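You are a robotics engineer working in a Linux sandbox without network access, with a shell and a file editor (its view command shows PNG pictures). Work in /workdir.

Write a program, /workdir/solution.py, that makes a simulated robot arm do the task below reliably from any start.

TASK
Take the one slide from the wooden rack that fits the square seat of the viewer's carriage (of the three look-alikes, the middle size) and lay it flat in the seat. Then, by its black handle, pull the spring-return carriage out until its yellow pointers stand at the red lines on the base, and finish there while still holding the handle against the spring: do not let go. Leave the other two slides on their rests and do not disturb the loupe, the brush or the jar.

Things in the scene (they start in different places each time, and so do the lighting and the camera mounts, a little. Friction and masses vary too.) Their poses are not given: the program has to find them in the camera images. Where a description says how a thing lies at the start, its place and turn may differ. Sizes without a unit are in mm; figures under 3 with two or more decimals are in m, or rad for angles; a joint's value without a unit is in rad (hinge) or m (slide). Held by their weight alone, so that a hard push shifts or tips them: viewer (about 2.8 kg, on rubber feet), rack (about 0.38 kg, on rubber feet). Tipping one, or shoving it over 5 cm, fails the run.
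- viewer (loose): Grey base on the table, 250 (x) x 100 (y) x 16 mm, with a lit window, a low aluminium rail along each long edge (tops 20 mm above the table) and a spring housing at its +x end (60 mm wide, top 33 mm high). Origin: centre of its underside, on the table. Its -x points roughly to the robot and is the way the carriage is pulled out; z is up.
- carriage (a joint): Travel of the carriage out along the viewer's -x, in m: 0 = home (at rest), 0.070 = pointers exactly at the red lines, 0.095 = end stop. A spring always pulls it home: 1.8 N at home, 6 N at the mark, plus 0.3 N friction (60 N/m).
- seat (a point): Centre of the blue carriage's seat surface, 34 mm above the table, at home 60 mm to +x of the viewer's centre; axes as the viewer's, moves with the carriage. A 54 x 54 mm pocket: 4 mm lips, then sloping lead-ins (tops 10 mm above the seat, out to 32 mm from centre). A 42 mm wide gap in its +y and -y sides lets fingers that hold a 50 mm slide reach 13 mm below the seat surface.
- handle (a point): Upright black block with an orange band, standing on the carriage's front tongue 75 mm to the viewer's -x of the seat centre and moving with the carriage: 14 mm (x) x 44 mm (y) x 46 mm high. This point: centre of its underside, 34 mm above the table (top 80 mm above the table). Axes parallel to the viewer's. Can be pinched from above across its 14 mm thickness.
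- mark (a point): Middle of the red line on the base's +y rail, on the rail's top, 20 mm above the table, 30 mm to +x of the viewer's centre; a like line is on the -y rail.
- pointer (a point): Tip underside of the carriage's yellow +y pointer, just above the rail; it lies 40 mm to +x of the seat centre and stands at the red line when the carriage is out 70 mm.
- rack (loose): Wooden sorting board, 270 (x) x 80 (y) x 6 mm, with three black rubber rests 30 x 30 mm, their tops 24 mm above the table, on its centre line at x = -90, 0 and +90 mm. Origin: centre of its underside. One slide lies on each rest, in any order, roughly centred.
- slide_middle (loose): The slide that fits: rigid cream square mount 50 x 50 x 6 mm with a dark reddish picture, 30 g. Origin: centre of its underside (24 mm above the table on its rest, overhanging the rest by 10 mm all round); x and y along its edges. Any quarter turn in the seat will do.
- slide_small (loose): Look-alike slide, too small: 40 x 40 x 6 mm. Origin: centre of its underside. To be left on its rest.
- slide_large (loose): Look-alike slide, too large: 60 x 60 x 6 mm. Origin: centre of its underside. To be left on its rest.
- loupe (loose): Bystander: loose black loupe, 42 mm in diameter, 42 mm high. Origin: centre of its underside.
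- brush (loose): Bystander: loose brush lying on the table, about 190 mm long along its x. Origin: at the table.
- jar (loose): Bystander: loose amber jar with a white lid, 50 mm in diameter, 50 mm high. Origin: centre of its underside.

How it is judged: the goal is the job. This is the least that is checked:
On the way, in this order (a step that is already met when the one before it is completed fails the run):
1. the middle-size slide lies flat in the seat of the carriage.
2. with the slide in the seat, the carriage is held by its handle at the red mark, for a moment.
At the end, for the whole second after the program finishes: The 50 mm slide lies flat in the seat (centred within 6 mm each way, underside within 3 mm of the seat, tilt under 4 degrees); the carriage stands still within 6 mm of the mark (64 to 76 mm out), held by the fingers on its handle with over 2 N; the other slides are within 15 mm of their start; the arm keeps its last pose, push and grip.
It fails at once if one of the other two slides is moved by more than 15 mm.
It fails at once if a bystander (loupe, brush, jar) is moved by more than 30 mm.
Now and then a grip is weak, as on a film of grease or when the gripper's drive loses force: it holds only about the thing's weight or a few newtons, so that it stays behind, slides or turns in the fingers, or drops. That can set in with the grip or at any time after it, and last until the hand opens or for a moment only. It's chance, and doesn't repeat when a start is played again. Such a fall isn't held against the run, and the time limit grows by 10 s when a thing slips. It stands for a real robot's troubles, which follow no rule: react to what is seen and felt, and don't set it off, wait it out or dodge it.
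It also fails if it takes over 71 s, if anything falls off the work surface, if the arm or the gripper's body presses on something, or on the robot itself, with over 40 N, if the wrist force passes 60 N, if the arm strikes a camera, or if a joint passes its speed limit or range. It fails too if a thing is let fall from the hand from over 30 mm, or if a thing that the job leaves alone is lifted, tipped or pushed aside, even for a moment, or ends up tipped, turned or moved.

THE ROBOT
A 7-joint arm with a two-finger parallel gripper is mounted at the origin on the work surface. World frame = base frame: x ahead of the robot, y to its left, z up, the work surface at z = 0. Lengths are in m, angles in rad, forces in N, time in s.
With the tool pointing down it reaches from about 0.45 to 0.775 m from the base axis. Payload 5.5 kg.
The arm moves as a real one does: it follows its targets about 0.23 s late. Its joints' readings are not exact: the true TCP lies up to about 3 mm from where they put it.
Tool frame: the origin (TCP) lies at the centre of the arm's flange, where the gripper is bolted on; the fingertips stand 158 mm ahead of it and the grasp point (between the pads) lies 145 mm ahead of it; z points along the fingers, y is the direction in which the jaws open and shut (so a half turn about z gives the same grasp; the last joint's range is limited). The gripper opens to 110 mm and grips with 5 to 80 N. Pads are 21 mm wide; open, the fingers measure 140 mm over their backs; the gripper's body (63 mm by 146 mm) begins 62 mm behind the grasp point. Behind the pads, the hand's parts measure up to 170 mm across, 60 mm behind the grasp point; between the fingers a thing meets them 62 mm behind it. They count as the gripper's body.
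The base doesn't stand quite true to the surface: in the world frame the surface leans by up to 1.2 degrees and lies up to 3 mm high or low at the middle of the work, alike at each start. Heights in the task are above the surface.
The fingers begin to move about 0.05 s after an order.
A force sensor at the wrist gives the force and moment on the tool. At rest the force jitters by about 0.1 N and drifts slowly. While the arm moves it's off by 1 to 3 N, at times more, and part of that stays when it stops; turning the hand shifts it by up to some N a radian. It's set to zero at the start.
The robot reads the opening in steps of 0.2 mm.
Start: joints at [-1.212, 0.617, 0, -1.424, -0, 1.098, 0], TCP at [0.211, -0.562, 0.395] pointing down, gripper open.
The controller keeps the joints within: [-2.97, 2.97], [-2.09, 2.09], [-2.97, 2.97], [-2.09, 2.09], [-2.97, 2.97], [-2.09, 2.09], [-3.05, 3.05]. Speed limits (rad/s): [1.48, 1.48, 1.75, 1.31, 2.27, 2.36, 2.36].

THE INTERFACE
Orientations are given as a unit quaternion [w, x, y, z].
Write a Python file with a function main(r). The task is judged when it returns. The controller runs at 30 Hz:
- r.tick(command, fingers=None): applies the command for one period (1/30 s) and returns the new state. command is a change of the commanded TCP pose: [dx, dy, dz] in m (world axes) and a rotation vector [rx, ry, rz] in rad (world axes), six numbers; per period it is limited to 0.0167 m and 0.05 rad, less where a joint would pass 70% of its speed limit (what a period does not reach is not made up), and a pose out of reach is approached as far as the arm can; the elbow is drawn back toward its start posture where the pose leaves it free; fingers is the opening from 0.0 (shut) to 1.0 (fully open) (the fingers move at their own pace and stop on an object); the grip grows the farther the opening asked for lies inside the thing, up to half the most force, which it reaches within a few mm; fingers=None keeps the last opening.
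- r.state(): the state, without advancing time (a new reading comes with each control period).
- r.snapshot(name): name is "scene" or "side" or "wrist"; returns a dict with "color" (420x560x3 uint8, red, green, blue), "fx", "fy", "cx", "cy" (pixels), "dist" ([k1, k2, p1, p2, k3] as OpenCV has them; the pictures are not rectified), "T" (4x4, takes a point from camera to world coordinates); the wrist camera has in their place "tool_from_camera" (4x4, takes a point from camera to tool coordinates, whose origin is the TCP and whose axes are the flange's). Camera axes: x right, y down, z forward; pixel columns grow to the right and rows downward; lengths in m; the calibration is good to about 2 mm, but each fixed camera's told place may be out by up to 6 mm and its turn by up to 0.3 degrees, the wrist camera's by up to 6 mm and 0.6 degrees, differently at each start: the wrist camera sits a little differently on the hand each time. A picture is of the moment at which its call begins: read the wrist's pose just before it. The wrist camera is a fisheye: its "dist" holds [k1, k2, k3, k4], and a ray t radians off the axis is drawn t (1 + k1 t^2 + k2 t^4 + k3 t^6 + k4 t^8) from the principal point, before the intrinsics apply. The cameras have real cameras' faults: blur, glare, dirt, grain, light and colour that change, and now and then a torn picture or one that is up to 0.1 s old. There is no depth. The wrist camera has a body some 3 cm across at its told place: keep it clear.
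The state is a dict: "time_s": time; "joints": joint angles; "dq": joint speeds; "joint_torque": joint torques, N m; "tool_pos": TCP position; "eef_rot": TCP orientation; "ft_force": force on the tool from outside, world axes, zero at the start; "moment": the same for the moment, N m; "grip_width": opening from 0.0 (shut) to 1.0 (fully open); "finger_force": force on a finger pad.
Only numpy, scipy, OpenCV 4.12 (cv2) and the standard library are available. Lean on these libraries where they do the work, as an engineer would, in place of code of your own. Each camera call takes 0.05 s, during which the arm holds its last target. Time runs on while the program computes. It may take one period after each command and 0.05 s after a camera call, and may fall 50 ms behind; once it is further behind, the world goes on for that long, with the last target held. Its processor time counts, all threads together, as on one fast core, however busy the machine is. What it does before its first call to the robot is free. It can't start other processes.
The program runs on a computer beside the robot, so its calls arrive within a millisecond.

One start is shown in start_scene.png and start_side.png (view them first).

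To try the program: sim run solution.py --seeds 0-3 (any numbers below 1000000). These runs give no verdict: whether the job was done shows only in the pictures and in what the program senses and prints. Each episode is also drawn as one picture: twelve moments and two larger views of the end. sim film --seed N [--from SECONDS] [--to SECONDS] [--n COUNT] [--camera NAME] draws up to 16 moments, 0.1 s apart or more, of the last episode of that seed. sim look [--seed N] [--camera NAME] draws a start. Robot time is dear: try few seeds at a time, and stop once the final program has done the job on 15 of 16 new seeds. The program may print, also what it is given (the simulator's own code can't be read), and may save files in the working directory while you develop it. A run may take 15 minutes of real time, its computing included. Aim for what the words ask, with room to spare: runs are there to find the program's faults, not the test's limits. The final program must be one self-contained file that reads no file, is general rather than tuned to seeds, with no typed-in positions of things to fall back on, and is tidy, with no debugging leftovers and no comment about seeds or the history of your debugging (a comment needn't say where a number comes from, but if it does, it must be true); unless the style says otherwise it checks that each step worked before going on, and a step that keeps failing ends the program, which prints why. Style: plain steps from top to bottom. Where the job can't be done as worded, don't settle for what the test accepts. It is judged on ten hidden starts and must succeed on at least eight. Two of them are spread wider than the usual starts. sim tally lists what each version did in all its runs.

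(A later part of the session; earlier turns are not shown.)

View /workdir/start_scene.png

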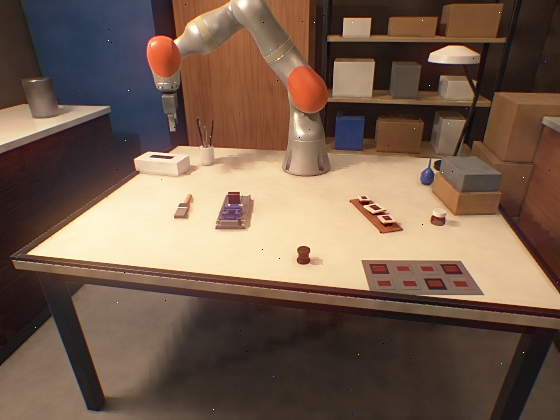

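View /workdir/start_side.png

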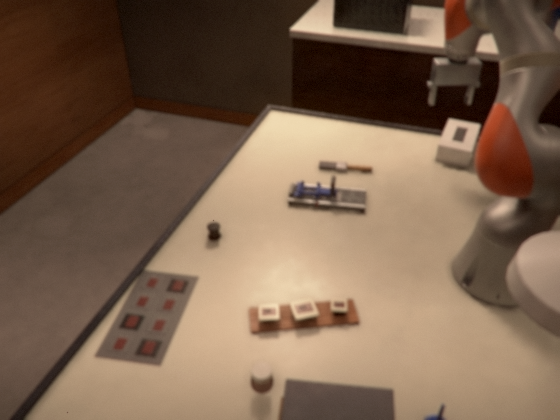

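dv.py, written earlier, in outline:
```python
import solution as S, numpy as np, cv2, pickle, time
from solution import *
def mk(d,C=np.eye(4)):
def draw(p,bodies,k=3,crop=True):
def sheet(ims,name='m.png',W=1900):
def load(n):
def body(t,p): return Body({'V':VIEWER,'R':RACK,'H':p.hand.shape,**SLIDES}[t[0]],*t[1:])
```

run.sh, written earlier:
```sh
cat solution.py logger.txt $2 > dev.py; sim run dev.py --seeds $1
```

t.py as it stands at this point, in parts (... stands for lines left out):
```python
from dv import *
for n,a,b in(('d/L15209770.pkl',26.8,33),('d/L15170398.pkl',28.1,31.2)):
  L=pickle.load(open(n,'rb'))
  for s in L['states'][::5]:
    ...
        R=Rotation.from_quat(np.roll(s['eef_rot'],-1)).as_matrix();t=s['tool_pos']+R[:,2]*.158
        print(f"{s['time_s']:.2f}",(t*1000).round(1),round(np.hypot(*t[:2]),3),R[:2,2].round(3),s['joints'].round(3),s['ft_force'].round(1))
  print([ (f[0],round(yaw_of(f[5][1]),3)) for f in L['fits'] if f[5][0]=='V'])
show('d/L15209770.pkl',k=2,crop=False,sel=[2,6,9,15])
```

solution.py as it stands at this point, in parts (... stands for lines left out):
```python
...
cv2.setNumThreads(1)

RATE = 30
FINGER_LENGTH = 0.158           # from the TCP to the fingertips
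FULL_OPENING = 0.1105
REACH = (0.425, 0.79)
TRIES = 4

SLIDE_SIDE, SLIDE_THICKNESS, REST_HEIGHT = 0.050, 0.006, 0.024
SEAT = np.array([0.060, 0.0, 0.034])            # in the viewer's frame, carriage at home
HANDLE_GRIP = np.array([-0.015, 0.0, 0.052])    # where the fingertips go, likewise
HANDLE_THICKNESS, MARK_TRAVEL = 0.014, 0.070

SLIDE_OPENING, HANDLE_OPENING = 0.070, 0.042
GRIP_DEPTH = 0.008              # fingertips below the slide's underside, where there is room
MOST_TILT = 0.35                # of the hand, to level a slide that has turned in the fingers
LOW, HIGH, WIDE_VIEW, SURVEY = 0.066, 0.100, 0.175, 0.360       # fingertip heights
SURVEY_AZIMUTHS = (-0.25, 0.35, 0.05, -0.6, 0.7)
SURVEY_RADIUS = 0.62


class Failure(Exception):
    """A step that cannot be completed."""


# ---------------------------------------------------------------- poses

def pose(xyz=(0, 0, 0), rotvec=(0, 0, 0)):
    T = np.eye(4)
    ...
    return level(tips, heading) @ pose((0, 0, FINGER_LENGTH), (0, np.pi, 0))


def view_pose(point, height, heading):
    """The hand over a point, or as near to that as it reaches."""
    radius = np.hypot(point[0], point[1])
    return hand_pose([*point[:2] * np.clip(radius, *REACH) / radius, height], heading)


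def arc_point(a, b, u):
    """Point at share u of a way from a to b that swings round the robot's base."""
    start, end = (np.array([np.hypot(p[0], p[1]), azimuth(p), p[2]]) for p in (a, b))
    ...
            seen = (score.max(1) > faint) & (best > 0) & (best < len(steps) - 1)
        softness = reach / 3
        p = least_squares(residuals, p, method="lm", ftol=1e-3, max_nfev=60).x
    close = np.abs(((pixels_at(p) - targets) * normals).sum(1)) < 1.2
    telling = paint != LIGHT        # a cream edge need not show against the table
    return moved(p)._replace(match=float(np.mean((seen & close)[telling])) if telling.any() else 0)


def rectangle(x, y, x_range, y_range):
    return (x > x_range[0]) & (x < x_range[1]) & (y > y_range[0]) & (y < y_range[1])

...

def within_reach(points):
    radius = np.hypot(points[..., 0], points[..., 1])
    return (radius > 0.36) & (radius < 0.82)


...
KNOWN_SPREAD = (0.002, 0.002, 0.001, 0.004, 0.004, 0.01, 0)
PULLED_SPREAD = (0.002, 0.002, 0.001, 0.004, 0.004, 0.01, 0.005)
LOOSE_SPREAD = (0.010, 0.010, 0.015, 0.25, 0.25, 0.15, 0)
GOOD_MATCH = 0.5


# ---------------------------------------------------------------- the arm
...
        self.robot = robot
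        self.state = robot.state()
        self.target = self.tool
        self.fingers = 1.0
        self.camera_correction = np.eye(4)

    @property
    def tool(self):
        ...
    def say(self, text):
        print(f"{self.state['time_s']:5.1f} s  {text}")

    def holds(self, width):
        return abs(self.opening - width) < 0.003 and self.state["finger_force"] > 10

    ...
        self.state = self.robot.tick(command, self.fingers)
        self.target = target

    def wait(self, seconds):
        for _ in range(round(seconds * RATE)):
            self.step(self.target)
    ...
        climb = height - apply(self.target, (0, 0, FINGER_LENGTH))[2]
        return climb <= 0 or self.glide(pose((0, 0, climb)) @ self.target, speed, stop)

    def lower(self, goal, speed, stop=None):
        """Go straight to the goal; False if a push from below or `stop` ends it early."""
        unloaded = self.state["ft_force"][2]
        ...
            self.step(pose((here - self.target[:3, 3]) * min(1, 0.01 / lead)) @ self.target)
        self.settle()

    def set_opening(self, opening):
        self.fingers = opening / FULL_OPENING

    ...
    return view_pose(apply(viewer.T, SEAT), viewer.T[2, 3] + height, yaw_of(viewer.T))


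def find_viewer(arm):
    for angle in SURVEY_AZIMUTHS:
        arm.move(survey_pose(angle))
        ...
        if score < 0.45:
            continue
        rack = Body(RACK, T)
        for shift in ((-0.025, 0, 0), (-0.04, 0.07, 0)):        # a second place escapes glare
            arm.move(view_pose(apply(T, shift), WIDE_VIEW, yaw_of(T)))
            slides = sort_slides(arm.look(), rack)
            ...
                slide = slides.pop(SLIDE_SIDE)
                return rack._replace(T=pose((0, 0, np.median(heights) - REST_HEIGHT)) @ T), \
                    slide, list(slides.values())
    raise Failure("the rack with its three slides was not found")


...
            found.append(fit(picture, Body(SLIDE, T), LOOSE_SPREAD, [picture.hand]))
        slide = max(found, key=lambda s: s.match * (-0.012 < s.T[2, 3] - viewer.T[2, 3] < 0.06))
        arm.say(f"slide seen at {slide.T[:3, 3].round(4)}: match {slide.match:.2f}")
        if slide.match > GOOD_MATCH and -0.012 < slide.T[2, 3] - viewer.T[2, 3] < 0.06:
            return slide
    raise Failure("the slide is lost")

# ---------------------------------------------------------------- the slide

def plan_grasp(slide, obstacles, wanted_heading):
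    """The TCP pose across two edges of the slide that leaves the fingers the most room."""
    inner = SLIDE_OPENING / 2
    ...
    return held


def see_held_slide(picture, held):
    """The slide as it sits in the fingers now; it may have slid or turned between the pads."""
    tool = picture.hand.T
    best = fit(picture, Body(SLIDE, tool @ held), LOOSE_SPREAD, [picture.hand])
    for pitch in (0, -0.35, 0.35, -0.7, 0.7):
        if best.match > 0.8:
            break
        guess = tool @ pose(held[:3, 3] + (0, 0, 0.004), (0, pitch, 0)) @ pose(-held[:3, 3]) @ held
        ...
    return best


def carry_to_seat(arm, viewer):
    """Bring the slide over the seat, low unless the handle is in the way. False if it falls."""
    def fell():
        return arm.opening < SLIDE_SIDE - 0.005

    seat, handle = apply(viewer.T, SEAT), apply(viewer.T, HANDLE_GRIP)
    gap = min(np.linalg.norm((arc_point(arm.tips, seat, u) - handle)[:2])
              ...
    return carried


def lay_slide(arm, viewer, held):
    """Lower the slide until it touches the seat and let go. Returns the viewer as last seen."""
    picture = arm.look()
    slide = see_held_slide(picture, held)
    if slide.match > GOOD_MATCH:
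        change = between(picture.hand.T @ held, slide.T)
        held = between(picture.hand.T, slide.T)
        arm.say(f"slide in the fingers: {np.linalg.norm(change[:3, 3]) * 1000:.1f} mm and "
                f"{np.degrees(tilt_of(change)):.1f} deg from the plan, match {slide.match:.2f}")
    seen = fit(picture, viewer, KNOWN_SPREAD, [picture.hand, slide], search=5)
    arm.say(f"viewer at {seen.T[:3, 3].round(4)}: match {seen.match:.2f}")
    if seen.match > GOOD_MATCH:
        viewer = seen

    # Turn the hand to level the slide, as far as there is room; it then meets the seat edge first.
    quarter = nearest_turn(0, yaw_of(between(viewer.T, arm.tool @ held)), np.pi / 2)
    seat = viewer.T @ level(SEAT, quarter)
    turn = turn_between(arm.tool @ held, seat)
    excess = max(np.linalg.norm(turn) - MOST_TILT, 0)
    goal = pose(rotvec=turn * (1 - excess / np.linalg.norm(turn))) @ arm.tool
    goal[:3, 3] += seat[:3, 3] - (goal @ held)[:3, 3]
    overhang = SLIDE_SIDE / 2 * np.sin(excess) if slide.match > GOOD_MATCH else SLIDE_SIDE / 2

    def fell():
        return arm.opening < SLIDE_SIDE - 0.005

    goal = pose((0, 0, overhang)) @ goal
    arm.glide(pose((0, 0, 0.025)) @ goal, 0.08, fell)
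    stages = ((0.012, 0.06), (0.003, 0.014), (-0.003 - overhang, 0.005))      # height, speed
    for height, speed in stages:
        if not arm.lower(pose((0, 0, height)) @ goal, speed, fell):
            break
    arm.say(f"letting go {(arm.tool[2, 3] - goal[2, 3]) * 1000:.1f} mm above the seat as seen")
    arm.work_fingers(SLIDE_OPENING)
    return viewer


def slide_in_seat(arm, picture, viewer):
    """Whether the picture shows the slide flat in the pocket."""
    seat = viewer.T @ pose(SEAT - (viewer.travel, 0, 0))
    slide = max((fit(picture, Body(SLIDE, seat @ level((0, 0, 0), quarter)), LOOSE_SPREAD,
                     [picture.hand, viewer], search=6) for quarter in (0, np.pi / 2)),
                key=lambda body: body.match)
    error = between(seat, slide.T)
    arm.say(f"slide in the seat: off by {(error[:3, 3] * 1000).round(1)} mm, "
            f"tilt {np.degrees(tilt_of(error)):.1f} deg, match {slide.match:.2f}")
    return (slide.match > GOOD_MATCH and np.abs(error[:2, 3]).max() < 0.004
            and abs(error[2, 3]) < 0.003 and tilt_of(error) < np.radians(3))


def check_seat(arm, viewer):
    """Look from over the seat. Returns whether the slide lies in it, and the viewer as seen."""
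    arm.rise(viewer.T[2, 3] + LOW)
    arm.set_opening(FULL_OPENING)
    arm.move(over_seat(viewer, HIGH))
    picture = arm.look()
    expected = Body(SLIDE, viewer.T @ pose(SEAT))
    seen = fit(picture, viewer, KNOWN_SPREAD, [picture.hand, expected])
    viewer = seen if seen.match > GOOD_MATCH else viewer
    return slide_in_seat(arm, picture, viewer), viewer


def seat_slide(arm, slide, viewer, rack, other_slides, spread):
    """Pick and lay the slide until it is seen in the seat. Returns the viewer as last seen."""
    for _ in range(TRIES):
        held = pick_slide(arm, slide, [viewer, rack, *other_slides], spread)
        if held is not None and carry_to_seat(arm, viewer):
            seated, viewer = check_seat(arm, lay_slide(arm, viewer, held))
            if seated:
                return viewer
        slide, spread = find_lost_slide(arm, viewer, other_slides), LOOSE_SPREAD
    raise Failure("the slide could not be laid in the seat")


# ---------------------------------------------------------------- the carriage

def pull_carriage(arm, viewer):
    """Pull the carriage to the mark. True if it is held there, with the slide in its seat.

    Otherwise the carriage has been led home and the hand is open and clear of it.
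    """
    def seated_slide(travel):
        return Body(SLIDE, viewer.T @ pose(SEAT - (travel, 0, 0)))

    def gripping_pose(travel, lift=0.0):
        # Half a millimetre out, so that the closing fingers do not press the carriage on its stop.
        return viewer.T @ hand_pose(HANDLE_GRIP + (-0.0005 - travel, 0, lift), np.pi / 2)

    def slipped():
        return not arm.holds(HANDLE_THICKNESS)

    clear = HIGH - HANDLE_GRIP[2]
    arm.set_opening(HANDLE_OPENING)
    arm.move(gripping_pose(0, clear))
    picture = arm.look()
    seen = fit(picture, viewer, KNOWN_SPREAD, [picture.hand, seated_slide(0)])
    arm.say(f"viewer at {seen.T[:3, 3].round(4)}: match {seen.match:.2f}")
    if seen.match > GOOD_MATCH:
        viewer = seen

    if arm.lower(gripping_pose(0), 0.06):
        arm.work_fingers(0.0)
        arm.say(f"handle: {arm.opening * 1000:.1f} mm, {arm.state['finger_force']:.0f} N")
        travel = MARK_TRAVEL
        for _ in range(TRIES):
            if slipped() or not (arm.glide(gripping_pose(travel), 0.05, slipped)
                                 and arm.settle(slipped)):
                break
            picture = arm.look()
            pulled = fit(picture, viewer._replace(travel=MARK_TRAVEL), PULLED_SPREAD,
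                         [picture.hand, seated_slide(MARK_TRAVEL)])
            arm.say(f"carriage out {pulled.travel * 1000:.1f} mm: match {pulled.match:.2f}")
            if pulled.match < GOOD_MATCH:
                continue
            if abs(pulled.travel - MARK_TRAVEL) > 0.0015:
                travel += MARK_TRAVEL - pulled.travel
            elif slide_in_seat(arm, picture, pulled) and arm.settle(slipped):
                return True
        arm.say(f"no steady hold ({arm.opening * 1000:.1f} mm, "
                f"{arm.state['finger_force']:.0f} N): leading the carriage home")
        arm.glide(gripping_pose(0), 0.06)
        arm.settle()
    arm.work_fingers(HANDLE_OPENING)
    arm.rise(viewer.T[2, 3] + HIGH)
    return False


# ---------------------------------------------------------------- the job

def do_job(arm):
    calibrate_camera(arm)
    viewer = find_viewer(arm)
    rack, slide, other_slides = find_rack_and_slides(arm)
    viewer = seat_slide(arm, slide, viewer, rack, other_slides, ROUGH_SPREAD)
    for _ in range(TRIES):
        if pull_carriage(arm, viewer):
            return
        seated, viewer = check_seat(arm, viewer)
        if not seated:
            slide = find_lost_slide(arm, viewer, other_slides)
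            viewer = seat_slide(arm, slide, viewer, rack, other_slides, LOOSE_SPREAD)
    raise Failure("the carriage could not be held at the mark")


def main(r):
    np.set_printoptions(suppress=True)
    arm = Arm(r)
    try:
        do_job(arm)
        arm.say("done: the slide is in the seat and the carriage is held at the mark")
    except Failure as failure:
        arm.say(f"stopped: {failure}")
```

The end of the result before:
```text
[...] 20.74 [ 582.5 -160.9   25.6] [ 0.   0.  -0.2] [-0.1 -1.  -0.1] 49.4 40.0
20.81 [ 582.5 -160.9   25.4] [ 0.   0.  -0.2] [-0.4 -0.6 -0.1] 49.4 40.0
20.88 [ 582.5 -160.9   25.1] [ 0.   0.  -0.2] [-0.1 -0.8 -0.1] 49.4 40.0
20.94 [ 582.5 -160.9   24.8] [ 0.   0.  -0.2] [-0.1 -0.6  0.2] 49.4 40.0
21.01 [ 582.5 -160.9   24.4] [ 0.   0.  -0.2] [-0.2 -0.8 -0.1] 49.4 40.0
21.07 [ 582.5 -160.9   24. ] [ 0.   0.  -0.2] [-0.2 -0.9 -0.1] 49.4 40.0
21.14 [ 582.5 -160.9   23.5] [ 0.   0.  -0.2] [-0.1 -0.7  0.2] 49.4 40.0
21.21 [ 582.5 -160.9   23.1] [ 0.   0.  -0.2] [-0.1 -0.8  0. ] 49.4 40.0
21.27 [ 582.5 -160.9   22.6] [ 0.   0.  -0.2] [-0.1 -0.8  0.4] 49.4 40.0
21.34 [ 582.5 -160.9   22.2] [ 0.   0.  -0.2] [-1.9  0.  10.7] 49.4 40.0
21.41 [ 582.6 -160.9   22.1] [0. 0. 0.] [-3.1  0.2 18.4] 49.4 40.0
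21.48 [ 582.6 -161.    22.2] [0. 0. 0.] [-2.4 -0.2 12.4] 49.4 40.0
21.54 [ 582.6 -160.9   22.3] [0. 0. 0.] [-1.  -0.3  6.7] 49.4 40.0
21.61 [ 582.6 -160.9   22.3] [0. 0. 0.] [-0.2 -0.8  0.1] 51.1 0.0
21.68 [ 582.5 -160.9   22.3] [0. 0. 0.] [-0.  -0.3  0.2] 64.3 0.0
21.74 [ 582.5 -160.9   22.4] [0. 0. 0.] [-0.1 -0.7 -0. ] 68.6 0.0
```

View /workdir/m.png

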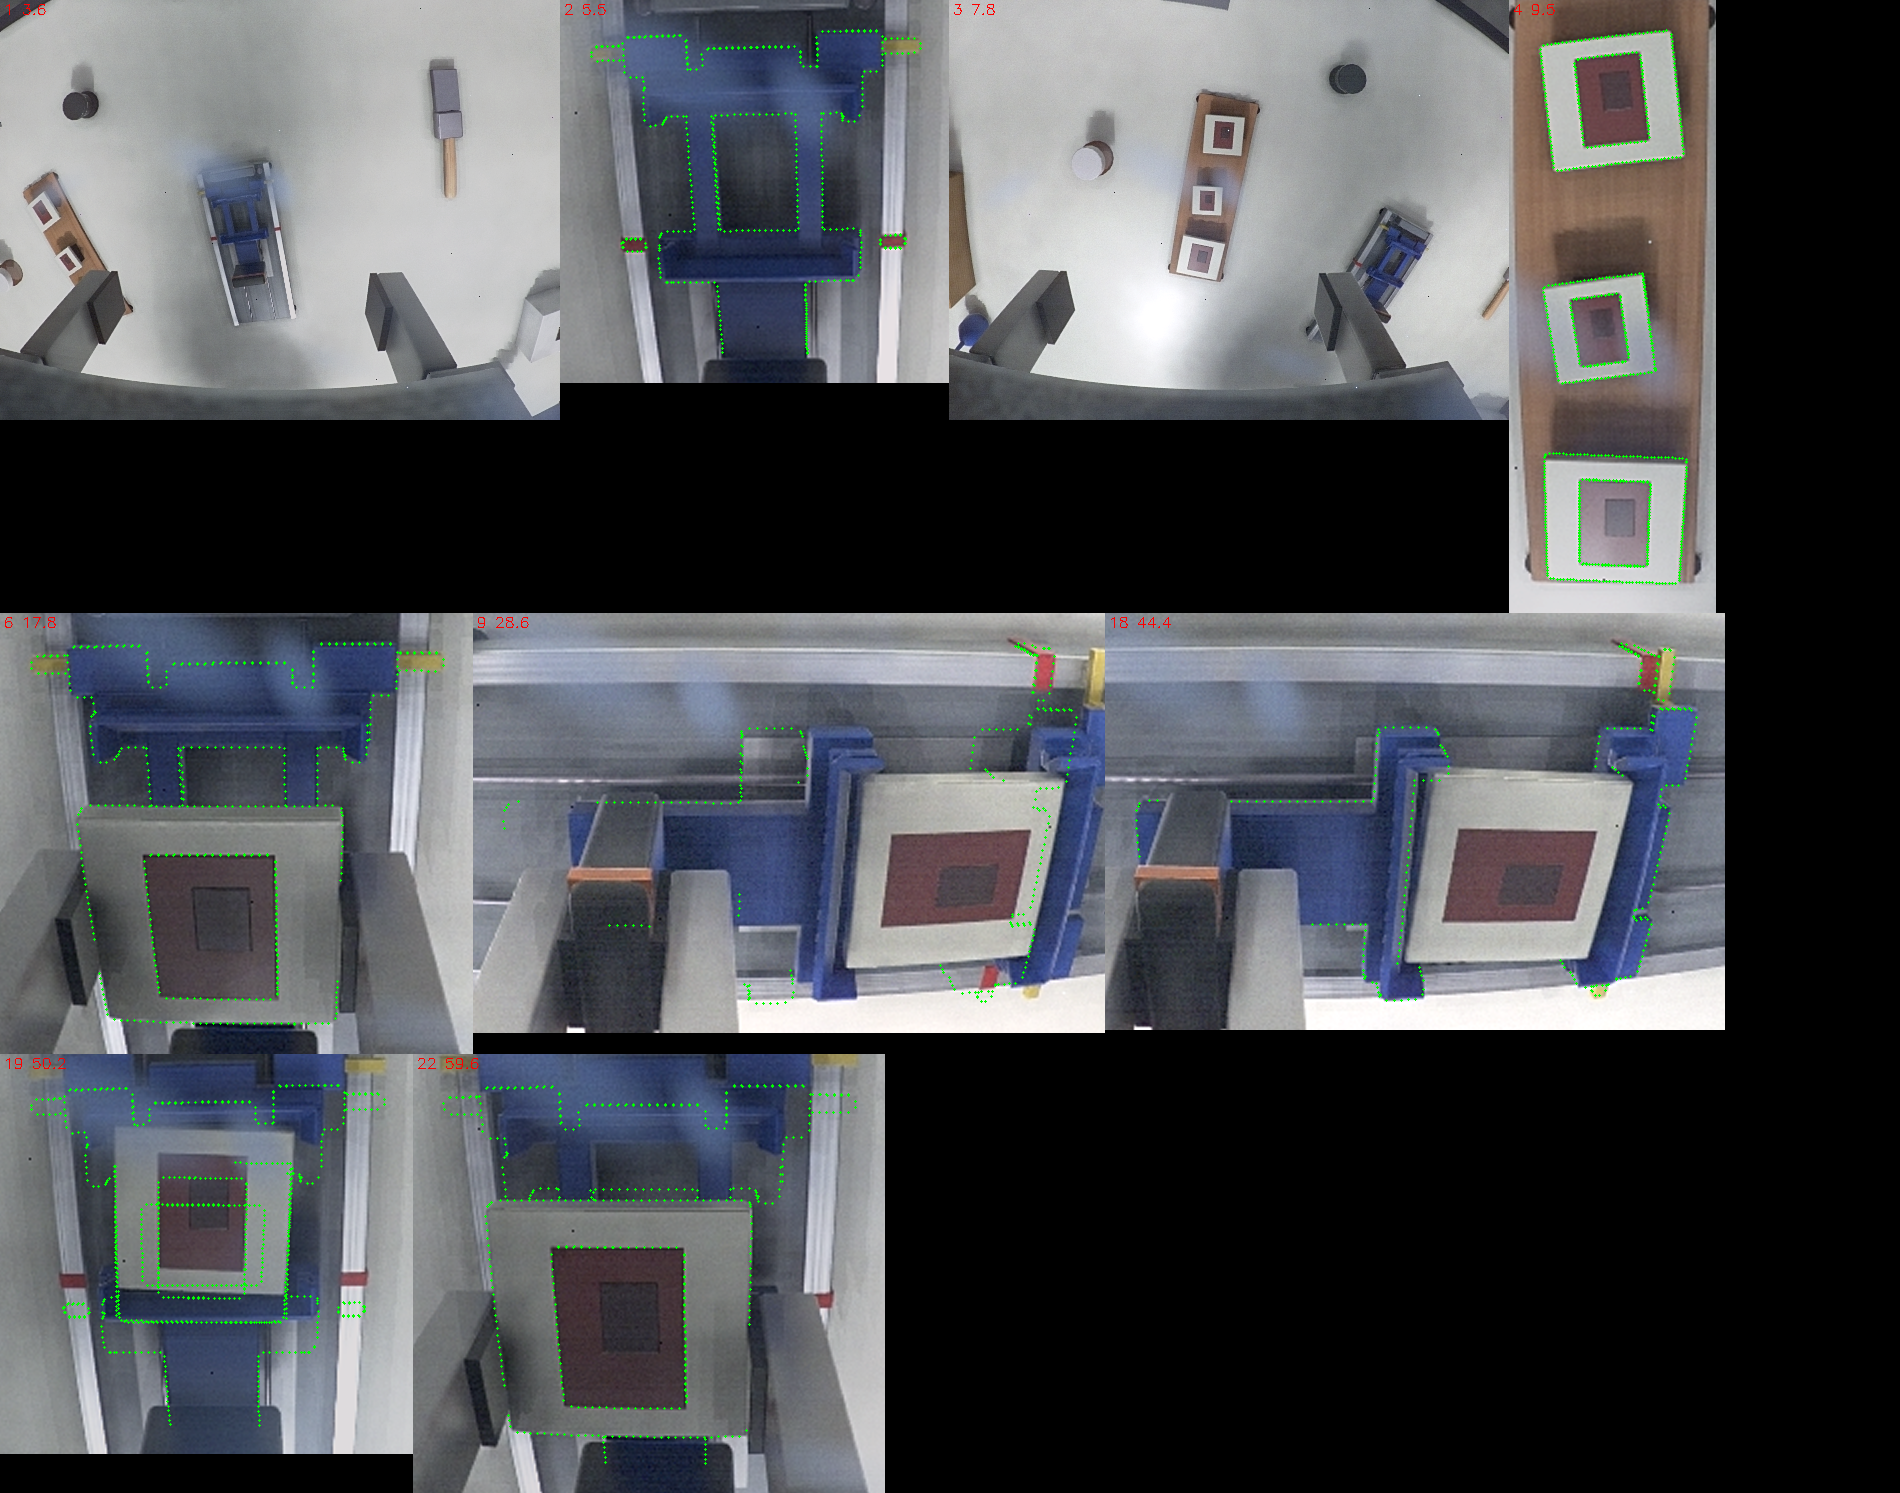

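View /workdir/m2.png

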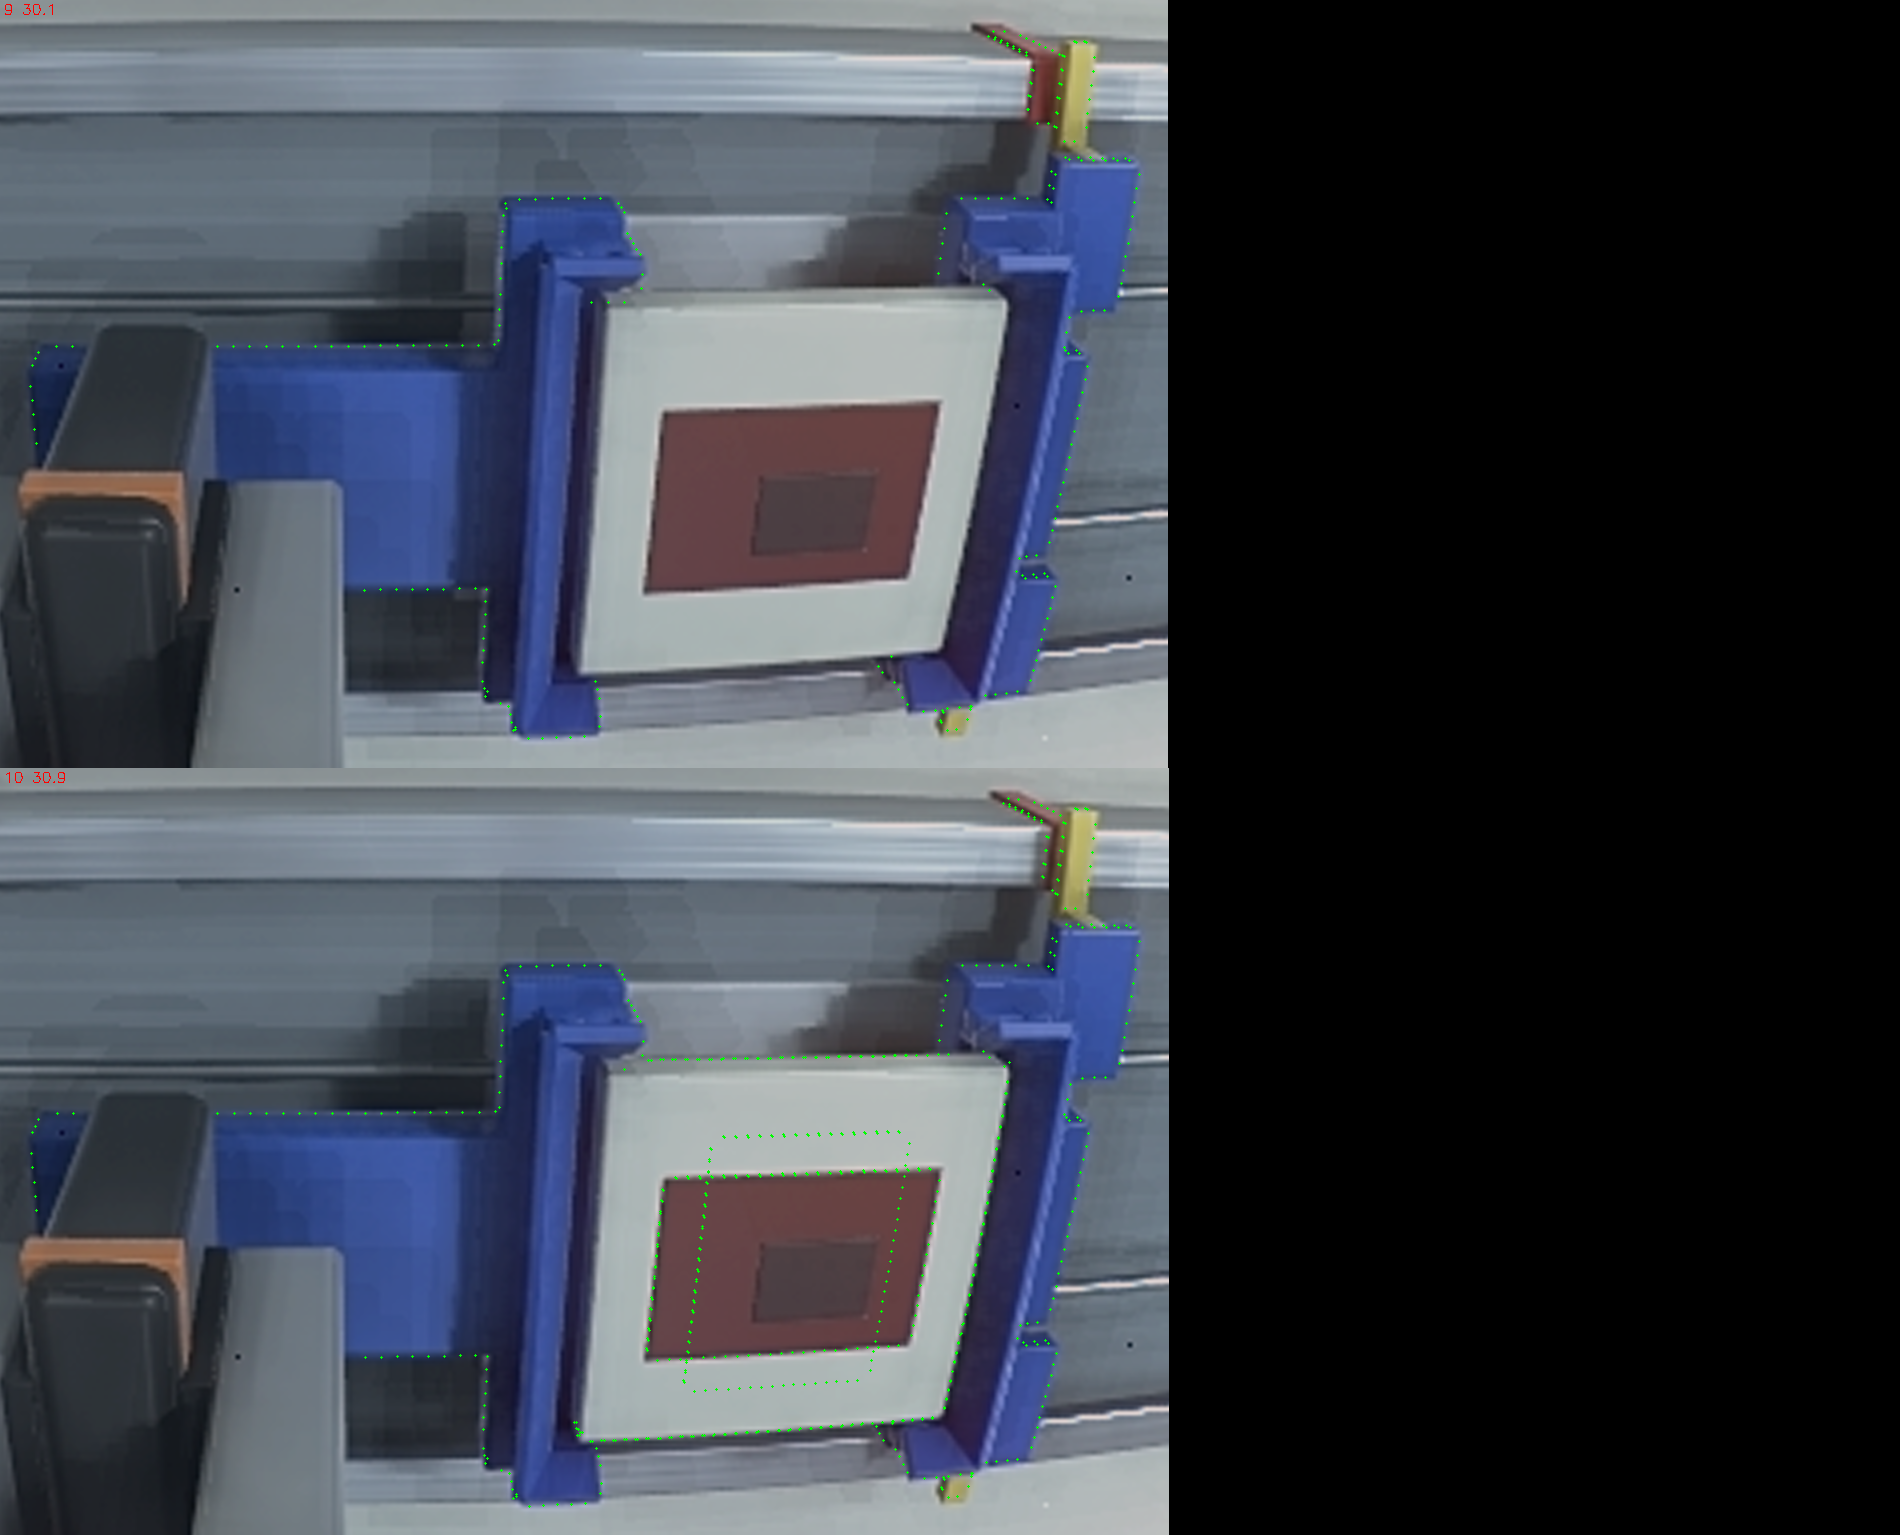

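```bash
cd /workdir; cat > ed.py <<'E'
s=open('solution.py').read()
def rep(a,b):
    global s
    assert s.count(a)==1,a
    s=s.replace(a,b)
def span(a,b,new):
    global s
    i=s.index(a);j=s.index(b,i) if b else len(s)
    s=s[:i]+new+s[j:]
span("RATE = 30","class Failure",'''RATE = 30
FINGER_LENGTH = 0.158           # from the TCP to the fingertips
PAD_CENTRE = 0.145              # from the TCP to the grasp point
FULL_OPENING = 0.1105
WRIST = (0, 0, -0.126)          # the arm's wrist centre in the tool frame
SHOULDER = (0, 0, 0.36)
LEAST_STRETCH = 0.433           # shoulder to wrist; much nearer, the elbow meets its stop
REACH = (0.34, 0.79)
MOST_TILT = 0.35                # of the hand from upright
TRIES = 4

SLIDE_SIDE, SLIDE_THICKNESS, REST_HEIGHT = 0.050, 0.006, 0.024
SEAT = np.array([0.060, 0.0, 0.034])            # in the viewer's frame, carriage at home
HANDLE_GRIP = np.array([-0.015, 0.0, 0.054])    # where the fingertips go, likewise
HANDLE_THICKNESS, MARK_TRAVEL = 0.014, 0.070

SLIDE_OPENING, HANDLE_OPENING = 0.070, 0.042
GRIP_DEPTH = 0.008              # fingertips below the slide's underside, where there is room
LOW, HIGH, WIDE_VIEW, SURVEY = 0.066, 0.100, 0.175, 0.360       # fingertip heights
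SURVEY_AZIMUTHS = (-0.25, 0.35, 0.05, -0.6, 0.7)
SURVEY_RADIUS = 0.62


''')
span("def view_pose","def arc_point",'''def lean_out(T, axis):
    """Pose T, turned about an axis through the pads just enough to keep the elbow off its stop."""
    pivot = apply(T, (0, 0, PAD_CENTRE))
    axis = np.array(axis) * np.sign(np.cross((0, 0, 1), pivot) @ axis)
    for angle in np.linspace(0, MOST_TILT, 36):
        leaning = pose(pivot, angle * axis) @ pose(-pivot) @ T
        if np.linalg.norm(apply(leaning, WRIST) - SHOULDER) > LEAST_STRETCH:
            break
    return leaning


def view_pose(point, height, heading):
    """The hand over a point, or as near to that as it reaches."""
    outward = point[:2] / np.linalg.norm(point[:2])
    tips = [*outward * np.clip(point[:2] @ outward, *REACH), height]
    return lean_out(hand_pose(tips, heading), (-outward[1], outward[0], 0))


''')
span("    close = np.abs","def rectangle",'''    found = seen & (np.abs(((pixels_at(p) - targets) * normals).sum(1)) < 1.2)
    # A slide's rim need not show against the table, nor its picture in a glare: either will do.
    shares = [found[part].mean() for part in (paint == LIGHT, paint != LIGHT) if part.sum() > 10]
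    return moved(p)._replace(match=0.8 * max(shares) + 0.2 * min(shares))


''')
rep("(radius > 0.36) & (radius < 0.82)","(radius > REACH[0]) & (radius < REACH[1] + 0.02)")
rep("GOOD_MATCH = 0.5\n","GOOD_MATCH = 0.45\nSLIDE_MATCH = 0.68              # half of a square's outline fits in many wrong places\n")
span("    def holds(self","    def wait(self",'''    def holds(self, least, most):
        return least < self.opening < most and self.state["finger_force"] > 10

    def step(self, target):
        command = np.r_[target[:3, 3] - self.target[:3, 3], turn_between(self.target, target)]
        if self.give is not None:
            directions, unloaded = self.give
            load = directions.T @ (self.state["ft_force"] - unloaded)
            command[:3] += directions @ (load - np.clip(load, -1, 1)) * 0.00006 / RATE
        self.state = self.robot.tick(command, self.fingers)
        self.target = target

''')
rep("        self.fingers = 1.0\n","        self.fingers = 1.0\n        self.give = None        # directions in which to yield to a push, and the unloaded force\n")
span("    def lower(self","    def set_opening",'''    def descend(self, goal, beyond=0.0, stop=None):
        """Go down to the goal's height ever more slowly, then creep on by `beyond`.

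        False if `stop` became true or something was felt twice over; the arm then rests on it.
        """
        for _ in range(2):
            forces, speed, idle = [self.state["ft_force"][2]], 0.003, 0
            while idle < 12:
                height = self.target[2, 3] - goal[2, 3]
                limit = 0.006 + max(height, 0) + 3 * max(height - 0.02, 0)
                speed = min(1.35 * speed, limit, 0.12)
                fall = np.clip(height + beyond, 0, speed / RATE)
                idle += fall < 1e-6
                self.step(pose((0, 0, -fall)) @ self.target)
                forces.append(self.state["ft_force"][2])
                if stop and stop():
                    self.halt()
                    return False
                # The reading drifts in motion, so a sudden rise tells sooner than the level does.
                if (forces[-1] - np.median(forces[-10:]) > 3 + 30 * speed
                        or forces[-1] - forces[0] > 10):
                    self.halt(recoil=0.006)
                    break
            else:
                return True
        return False

    def halt(self, recoil=0.0):
        """Stop where the arm is, by taking back the lead that the target has on it."""
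        here = self.tool[:3, 3]
        for lift in (recoil, recoil / 12):
            while np.linalg.norm(lead := here + (0, 0, lift) - self.target[:3, 3]) > 1e-6:
                self.step(pose(lead * min(1, 0.012 / np.linalg.norm(lead))) @ self.target)
            self.step(self.target)
        self.settle()

''')
rep('''def find_viewer(arm):''','''def seated_slide(viewer):
    return Body(SLIDE, viewer.T @ pose(SEAT - (viewer.travel, 0, 0)))


def refit_viewer(arm, picture, viewer, slide):
    """The viewer as the picture shows it, partly hidden by the slide; match 0 if it does not."""
    for spread, search in ((KNOWN_SPREAD, 8), (ROUGH_SPREAD, 45)):
        seen = fit(picture, viewer, spread, [picture.hand, slide], search)
        arm.say(f"viewer at {seen.T[:3, 3].round(4)}: match {seen.match:.2f}")
        if seen.match > GOOD_MATCH:
            return seen
    return viewer._replace(match=0.0)


def find_viewer(arm):''')
span("        for shift in ((-0.025, 0, 0)","    raise Failure(\"the rack",'''        for shift in ((-0.025, 0, 0), (-0.05, 0.07, 0)):        # a second place escapes glare
            arm.move(view_pose(apply(T, shift), WIDE_VIEW, yaw_of(T)))
            slides = sort_slides(arm.look(), rack)
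            heights = [slide.T[2, 3] for slide in slides.values() if slide.match > SLIDE_MATCH]
            arm.say("slides: " + ", ".join(f"{side * 1000:.0f} mm match {slide.match:.2f}"
                                           for side, slide in slides.items()))
            slide = slides.pop(SLIDE_SIDE)
            if slide.match > SLIDE_MATCH and len(heights) > 1 and np.ptp(heights) < 0.015:
                rack = Body(RACK, pose((0, 0, np.mean(heights) - REST_HEIGHT)) @ T)
                return rack, slide, list(slides.values())
''')
rep("if slide.match > GOOD_MATCH and -0.012","if slide.match > SLIDE_MATCH and -0.012")
span("def plan_grasp","def see_held_slide",'''def plan_grasp(slide, viewer, obstacles, wanted_heading):
    """The TCP pose across two edges of the slide that leaves the fingers the most room."""
    inner = SLIDE_OPENING / 2
    footprint = np.array([(x, side * y, 0) for side in (-1, 1)
                          for x in np.linspace(-0.013, 0.013, 7)
                          for y in np.linspace(inner - 0.006, inner + 0.018, 7)])
    down = np.tile((0, 0, -1.0), (len(footprint), 1))
    options = []
    for quarter, offset in product((0, np.pi / 2), (0, -0.008, 0.008, -0.015, 0.015)):
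        edge = slide.T @ level((0, 0, 0), quarter)
        across = edge[:3, 1]
        heading = nearest_turn(azimuth(across) + np.pi / 2, wanted_heading, np.pi)
        tips = apply(edge, (offset, 0, 0))
        origins = apply(level((*tips[:2], 0.2), heading), footprint)
        floor = max(0.2 - cast([viewer, *obstacles], origins, down)[0].min(), viewer.T[2, 3])
        room = tips[2] - floor
        tips[2] -= np.clip(room - 0.004, -0.0015, GRIP_DEPTH)
        merit = (min(room, 0.012) - 0.15 * abs(offset) - 0.02 * abs(across[2])
                 - 0.001 * abs(heading - wanted_heading))
        options.append((merit, hand_pose(tips, heading)))
    grasp = max(options, key=lambda option: option[0])[1]
    return lean_out(grasp, grasp[:3, 1])


def pick_slide(arm, slide, viewer, obstacles, spread):
    """Grip the slide. Returns its pose in the tool frame, or None if it is not held."""
    heading = arm.heading
    above = pose((0, 0, max(0.07, viewer.T[2, 3] + LOW + 0.02 - slide.T[2, 3])))
    arm.set_opening(SLIDE_OPENING)
    for shift in ((0, 0, 0), (0.03, 0, -0.03)):                 # a second place escapes glare
        arm.move(above @ plan_grasp(slide, viewer, obstacles, heading) @ pose(shift))
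        picture = arm.look()
        seen = fit(picture, slide, spread, [picture.hand, viewer, *obstacles])
        arm.say(f"slide at {seen.T[:3, 3].round(4)}, tilt {np.degrees(tilt_of(seen.T)):.1f} deg: "
                f"match {seen.match:.2f}")
        if seen.match > SLIDE_MATCH:
            break
    else:
        return None
    grasp = plan_grasp(seen, viewer, obstacles, arm.heading)
    arm.move(above @ grasp)
    if not arm.descend(grasp):
        arm.say("the fingers met something on the way down")
        if arm.tips[2] > seen.T[2, 3] + SLIDE_THICKNESS - 0.001:
            return None
    arm.work_fingers(SLIDE_SIDE - 0.015)
    arm.say(f"gripped: {arm.opening * 1000:.1f} mm, {arm.state['finger_force']:.0f} N")
    if not arm.holds(SLIDE_SIDE - 0.003, SLIDE_SIDE + 0.003):
        arm.work_fingers(SLIDE_OPENING)
        return None
    held = between(arm.tool, seen.T)
    held[1, 3] = 0
    return held


''')
rep("if best.match > 0.8:","if best.match > 0.85:")
span("def lay_slide","def main",'''def lay_slide(arm, viewer, held):
    """Lower the slide into the seat and let go. Returns the viewer as last seen."""
    picture = arm.look()
    slide = see_held_slide(picture, held)
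    change = between(picture.hand.T @ held, slide.T)
    arm.say(f"slide in the fingers: {np.linalg.norm(change[:3, 3]) * 1000:.1f} mm and "
            f"{np.degrees(tilt_of(change)):.1f} deg from the plan, match {slide.match:.2f}")
    if slide.match > SLIDE_MATCH:
        held = between(picture.hand.T, slide.T)
    viewer = refit_viewer(arm, picture, viewer, slide)

    # Level the slide by turning the hand, as far as there is room for that.
    quarter = nearest_turn(0, yaw_of(between(viewer.T, arm.tool @ held)), np.pi / 2)
    seat = viewer.T @ level(SEAT, quarter)
    turn = turn_between(arm.tool @ held, seat)
    excess = max(np.linalg.norm(turn) - MOST_TILT, 0)
    goal = pose(rotvec=turn * (1 - excess / np.linalg.norm(turn))) @ arm.tool
    goal[:3, 3] += seat[:3, 3] - (goal @ held)[:3, 3]

    # Where an edge hangs low, or the picture left a doubt, the arm feels its way for longer.
    sure = slide.match > SLIDE_MATCH and viewer.match > GOOD_MATCH
    doubt = SLIDE_SIDE / 2 * (np.sin(excess) if sure else 1)
    arm.move(pose((0, 0, max(arm.target[2, 3] - goal[2, 3], doubt + 0.025))) @ goal, 0.1)
    arm.descend(pose((0, 0, doubt)) @ goal, doubt, lambda: slide_fell(arm))
    arm.say(f"letting go {(arm.tool[2, 3] - goal[2, 3]) * 1000:.1f} mm above the seat as seen")
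    arm.work_fingers(SLIDE_OPENING)
    return viewer


def see_seated_slide(picture, viewer):
    guess = seated_slide(viewer)
    return max((fit(picture, guess._replace(T=guess.T @ level((0, 0, 0), quarter)), LOOSE_SPREAD,
                    [picture.hand, viewer], search=6) for quarter in (0, np.pi / 2)),
               key=lambda body: body.match)


def lies_in_seat(arm, slide, viewer):
    error = between(seated_slide(viewer).T, slide.T)
    arm.say(f"slide from the seat: {(error[:3, 3] * 1000).round(1)} mm, "
            f"tilt {np.degrees(tilt_of(error)):.1f} deg, match {slide.match:.2f}")
    # Resting on a lip, its centre would lie at least 2 mm high and it would tilt by 4.5 degrees.
    return (slide.match > SLIDE_MATCH and np.abs(error[:2, 3]).max() < 0.0045
            and -0.005 < error[2, 3] < 0.003 and tilt_of(error) < np.radians(3))


def check_seat(arm, viewer):
    """Look from where the hand is. Returns the viewer and whether the slide lies in its seat."""
    picture = arm.look()
    viewer = refit_viewer(arm, picture, viewer, seated_slide(viewer))
    return viewer, lies_in_seat(arm, see_seated_slide(picture, viewer), viewer)


def seat_slide(arm, slide, viewer, rack, other_slides, spread):
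    """Pick and lay the slide until it is seen in the seat. Returns the viewer as last seen."""
    for _ in range(TRIES):
        held = pick_slide(arm, slide, viewer, [rack, *other_slides], spread)
        if held is not None and carry_to_seat(arm, viewer):
            viewer = lay_slide(arm, viewer, held)
            arm.rise(viewer.T[2, 3] + LOW)
            arm.move(over_seat(viewer, HIGH))
            viewer, seated = check_seat(arm, viewer)
            if seated:
                return viewer
        slide, spread = find_lost_slide(arm, viewer, other_slides), LOOSE_SPREAD
        if lies_in_seat(arm, slide, viewer):
            return viewer
    raise Failure("the slide could not be laid in the seat")


# ---------------------------------------------------------------- the carriage

def handle_pose(viewer, travel):
    """TCP pose that pinches the handle; the hand leans as much as the end of the pull needs."""
    at_mark = viewer.T @ hand_pose(HANDLE_GRIP - (MARK_TRAVEL, 0, 0), np.pi / 2)
    along = viewer.T[:3, 0] * (MARK_TRAVEL - travel)
    return pose(along) @ lean_out(at_mark, viewer.T[:3, 1])


def hover_over_handle(arm, viewer):
    arm.set_opening(HANDLE_OPENING)
    arm.move(pose((0, 0, HIGH - HANDLE_GRIP[2])) @ handle_pose(viewer, 0))
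    return check_seat(arm, viewer)


def pull_carriage(arm, viewer):
    """Pull the carriage to the mark. True if it is held there, with the slide in its seat.

    Otherwise the carriage has been led home and the hand is open and clear of it.
    """
    home = handle_pose(viewer, 0.0005)      # closing fingers must not press it against its stop
    axis = viewer.T[:3, 0]
    lean = tilt_of(between(viewer.T, home) @ pose(rotvec=(np.pi, 0, 0)))

    def slipped():
        return not arm.holds(HANDLE_THICKNESS - 0.003, HANDLE_THICKNESS + 0.003 + 0.026 * lean)

    def hand_travel():
        return (handle_pose(viewer, 0)[:3, 3] - arm.tool[:3, 3]) @ axis

    def pull(distance, stop):
        return arm.glide(pose(-distance * axis) @ arm.target, 0.045, stop) and arm.settle(stop)

    arm.move(pose((0, 0, HIGH - HANDLE_GRIP[2])) @ home)
    if arm.descend(home):
        unloaded = arm.state["ft_force"]
        arm.give = viewer.T[:3, 1:3], unloaded      # the carriage's guide sets the line
        arm.work_fingers(0.0)
        arm.say(f"handle: {arm.opening * 1000:.1f} mm, {arm.state['finger_force']:.0f} N")
        short = MARK_TRAVEL - hand_travel()
        for _ in range(TRIES):
            if slipped() or not pull(short, slipped):
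                break
            picture = arm.look()
            felt = viewer._replace(travel=hand_travel())
            seen = fit(picture, felt, PULLED_SPREAD, [picture.hand, seated_slide(felt)])
            arm.say(f"carriage out {seen.travel * 1000:.1f} mm (match {seen.match:.2f}), "
                    f"hand {felt.travel * 1000:.1f} mm")
            pulled = seen if seen.match > GOOD_MATCH else felt
            short = MARK_TRAVEL - pulled.travel
            if abs(short) < 0.0015:
                slide = see_seated_slide(picture, pulled)
                displaced = not lies_in_seat(arm, slide, pulled) and slide.match > SLIDE_MATCH
                if not displaced and arm.settle(slipped):
                    return True
        arm.say(f"no steady hold ({arm.opening * 1000:.1f} mm, "
                f"{arm.state['finger_force']:.0f} N): leading the carriage home")
        arm.halt()
        if not pull(0.002 - hand_travel(), lambda: (arm.state["ft_force"] - unloaded) @ axis < -8):
            arm.halt()
        arm.give = None
    arm.work_fingers(max(HANDLE_OPENING, min(arm.opening + 0.01, FULL_OPENING)))
    arm.rise(viewer.T[2, 3] + HIGH)
    return False


# ---------------------------------------------------------------- the job

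def do_job(arm):
    calibrate_camera(arm)
    viewer = find_viewer(arm)
    rack, slide, other_slides = find_rack_and_slides(arm)
    viewer = seat_slide(arm, slide, viewer, rack, other_slides, ROUGH_SPREAD)
    for _ in range(TRIES):
        viewer, seated = hover_over_handle(arm, viewer)
        if not seated:
            slide = find_lost_slide(arm, viewer, other_slides)
            if not lies_in_seat(arm, slide, viewer):
                viewer = seat_slide(arm, slide, viewer, rack, other_slides, LOOSE_SPREAD)
            viewer, _ = hover_over_handle(arm, viewer)
        if viewer.match > GOOD_MATCH and pull_carriage(arm, viewer):
            return
    raise Failure("the carriage could not be held at the mark")


''')
rep('''def carry_to_seat(arm, viewer):''','''def slide_fell(arm):
    return arm.opening < SLIDE_SIDE - 0.005


def carry_to_seat(arm, viewer):''')
rep('''    def fell():
        return arm.opening < SLIDE_SIDE - 0.005
''','''    def fell():
        return slide_fell(arm)
''')
open('solution.py','w').write(s)
E
python3 ed.py; cat > t.py <<'E'
from dv import *
L=load('d/L15209770.pkl')
for f in L['fits']:
    if f[0]>=20 and f[5][0]==.05:
        p=L['P'][f[0]];b=fit(p,body(f[1],p),f[2],[body(o,p) for o in f[3]]);b2=fit(p,body(f[1],p),f[2],[p.hand]);b3=fit(p,b2,f[2],[p.hand])
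        print(f[0],f[5][1][:3,2],f[5][1][:3,3],b.match,'|',b2.T[:3,2],b2.match,b3.T[:3,2],b3.T[:3,3],b3.match)
show('d/L15209770.pkl',k=5,sel=[20,21])
E
python3 t.py; sh run.sh 6
```

View /workdir/m.png

```text
20 [ 0.0489 -0.0389  0.998 ] [ 0.5479 -0.1042  0.0275] 1.0 | [ 0.0489 -0.0389  0.998 ] 1.0 [ 0.0465 -0.0363  0.9983] [ 0.548  -0.1042  0.0277] 1.0
20 [ 0.043  -0.0346  0.9985] [ 0.548  -0.1042  0.0279] 1.0 | [ 0.043  -0.0346  0.9985] 1.0 [ 0.0472 -0.0392  0.9981] [ 0.548  -0.1042  0.0277] 1.0
21 [-0.1051  0.0029  0.9945] [ 0.5477 -0.1048  0.0302] 1.0 | [ 0.0091 -0.0041  1.    ] 0.9478260869565218 [ 0.009  -0.0035  1.    ] [ 0.5487 -0.105   0.0305] 0.9478260869565218
22 [ 0.1035 -0.0218  0.9944] [ 0.545  -0.1039  0.0703] 0.9305785123966943 | [ 0.1035 -0.0218  0.9944] 0.9305785123966943 [ 0.1044 -0.0194  0.9943] [ 0.545  -0.1039  0.0704] 0.9295081967213116
seed 6: ran (32.09 s, 0.09 s of it while the program computed)
  peaks (forces smoothed over 0.04 s; joint_speed as a share of its limit): {'wrist_N': 7.91, 'joint_speed': 0.62}
  printed:
      2.9 s  finger pads: match 0.99
      3.6 s  viewer from above: score 0.84
      5.5 s  viewer at [ 0.4668 -0.0943 -0.0018]: match 0.82
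      7.8 s  rack from above: score 0.70
      9.5 s  slides: 60 mm match 0.94, 40 mm match 1.00, 50 mm match 1.00
     11.0 s  slide at [0.6107 0.2086 0.0203], tilt 0.3 deg: match 0.98
     14.7 s  gripped: 49.4 mm, 40 N
     18.0 s  slide in the fingers: 0.2 mm and 0.8 deg from the plan, match 0.92
     18.0 s  viewer at [ 0.4668 -0.0948 -0.0021]: match 0.67
     21.1 s  letting go 0.1 mm above the seat as seen
     22.8 s  viewer at [ 0.4668 -0.0945 -0.0021]: match 0.78
     22.8 s  slide from the seat: [ 0.3  0.4 -0.7] mm, tilt 0.1 deg, match 1.00
     25.1 s  viewer at [ 0.4662 -0.0946 -0.0024]: match 0.89
     25.1 s  slide from the seat: [ 0.3  0.1 -0.9] mm, tilt 0.3 deg, match 1.00
     28.5 s  handle: 16.6 mm, 39 N
     30.5 s  carriage out 69.3 mm (match 0.84), hand 69.5 mm
     30.5 s  slide from the seat: [ 1.  -0.  -0.9] mm, tilt 0.5 deg, match 0.99
     30.8 s  done: the slide is in the seat and the carriage is held at the mark
    log d/L15422583.pkl
seed 6 drawn, picture: /workdir/pics/film_11_6.png
1 run
```

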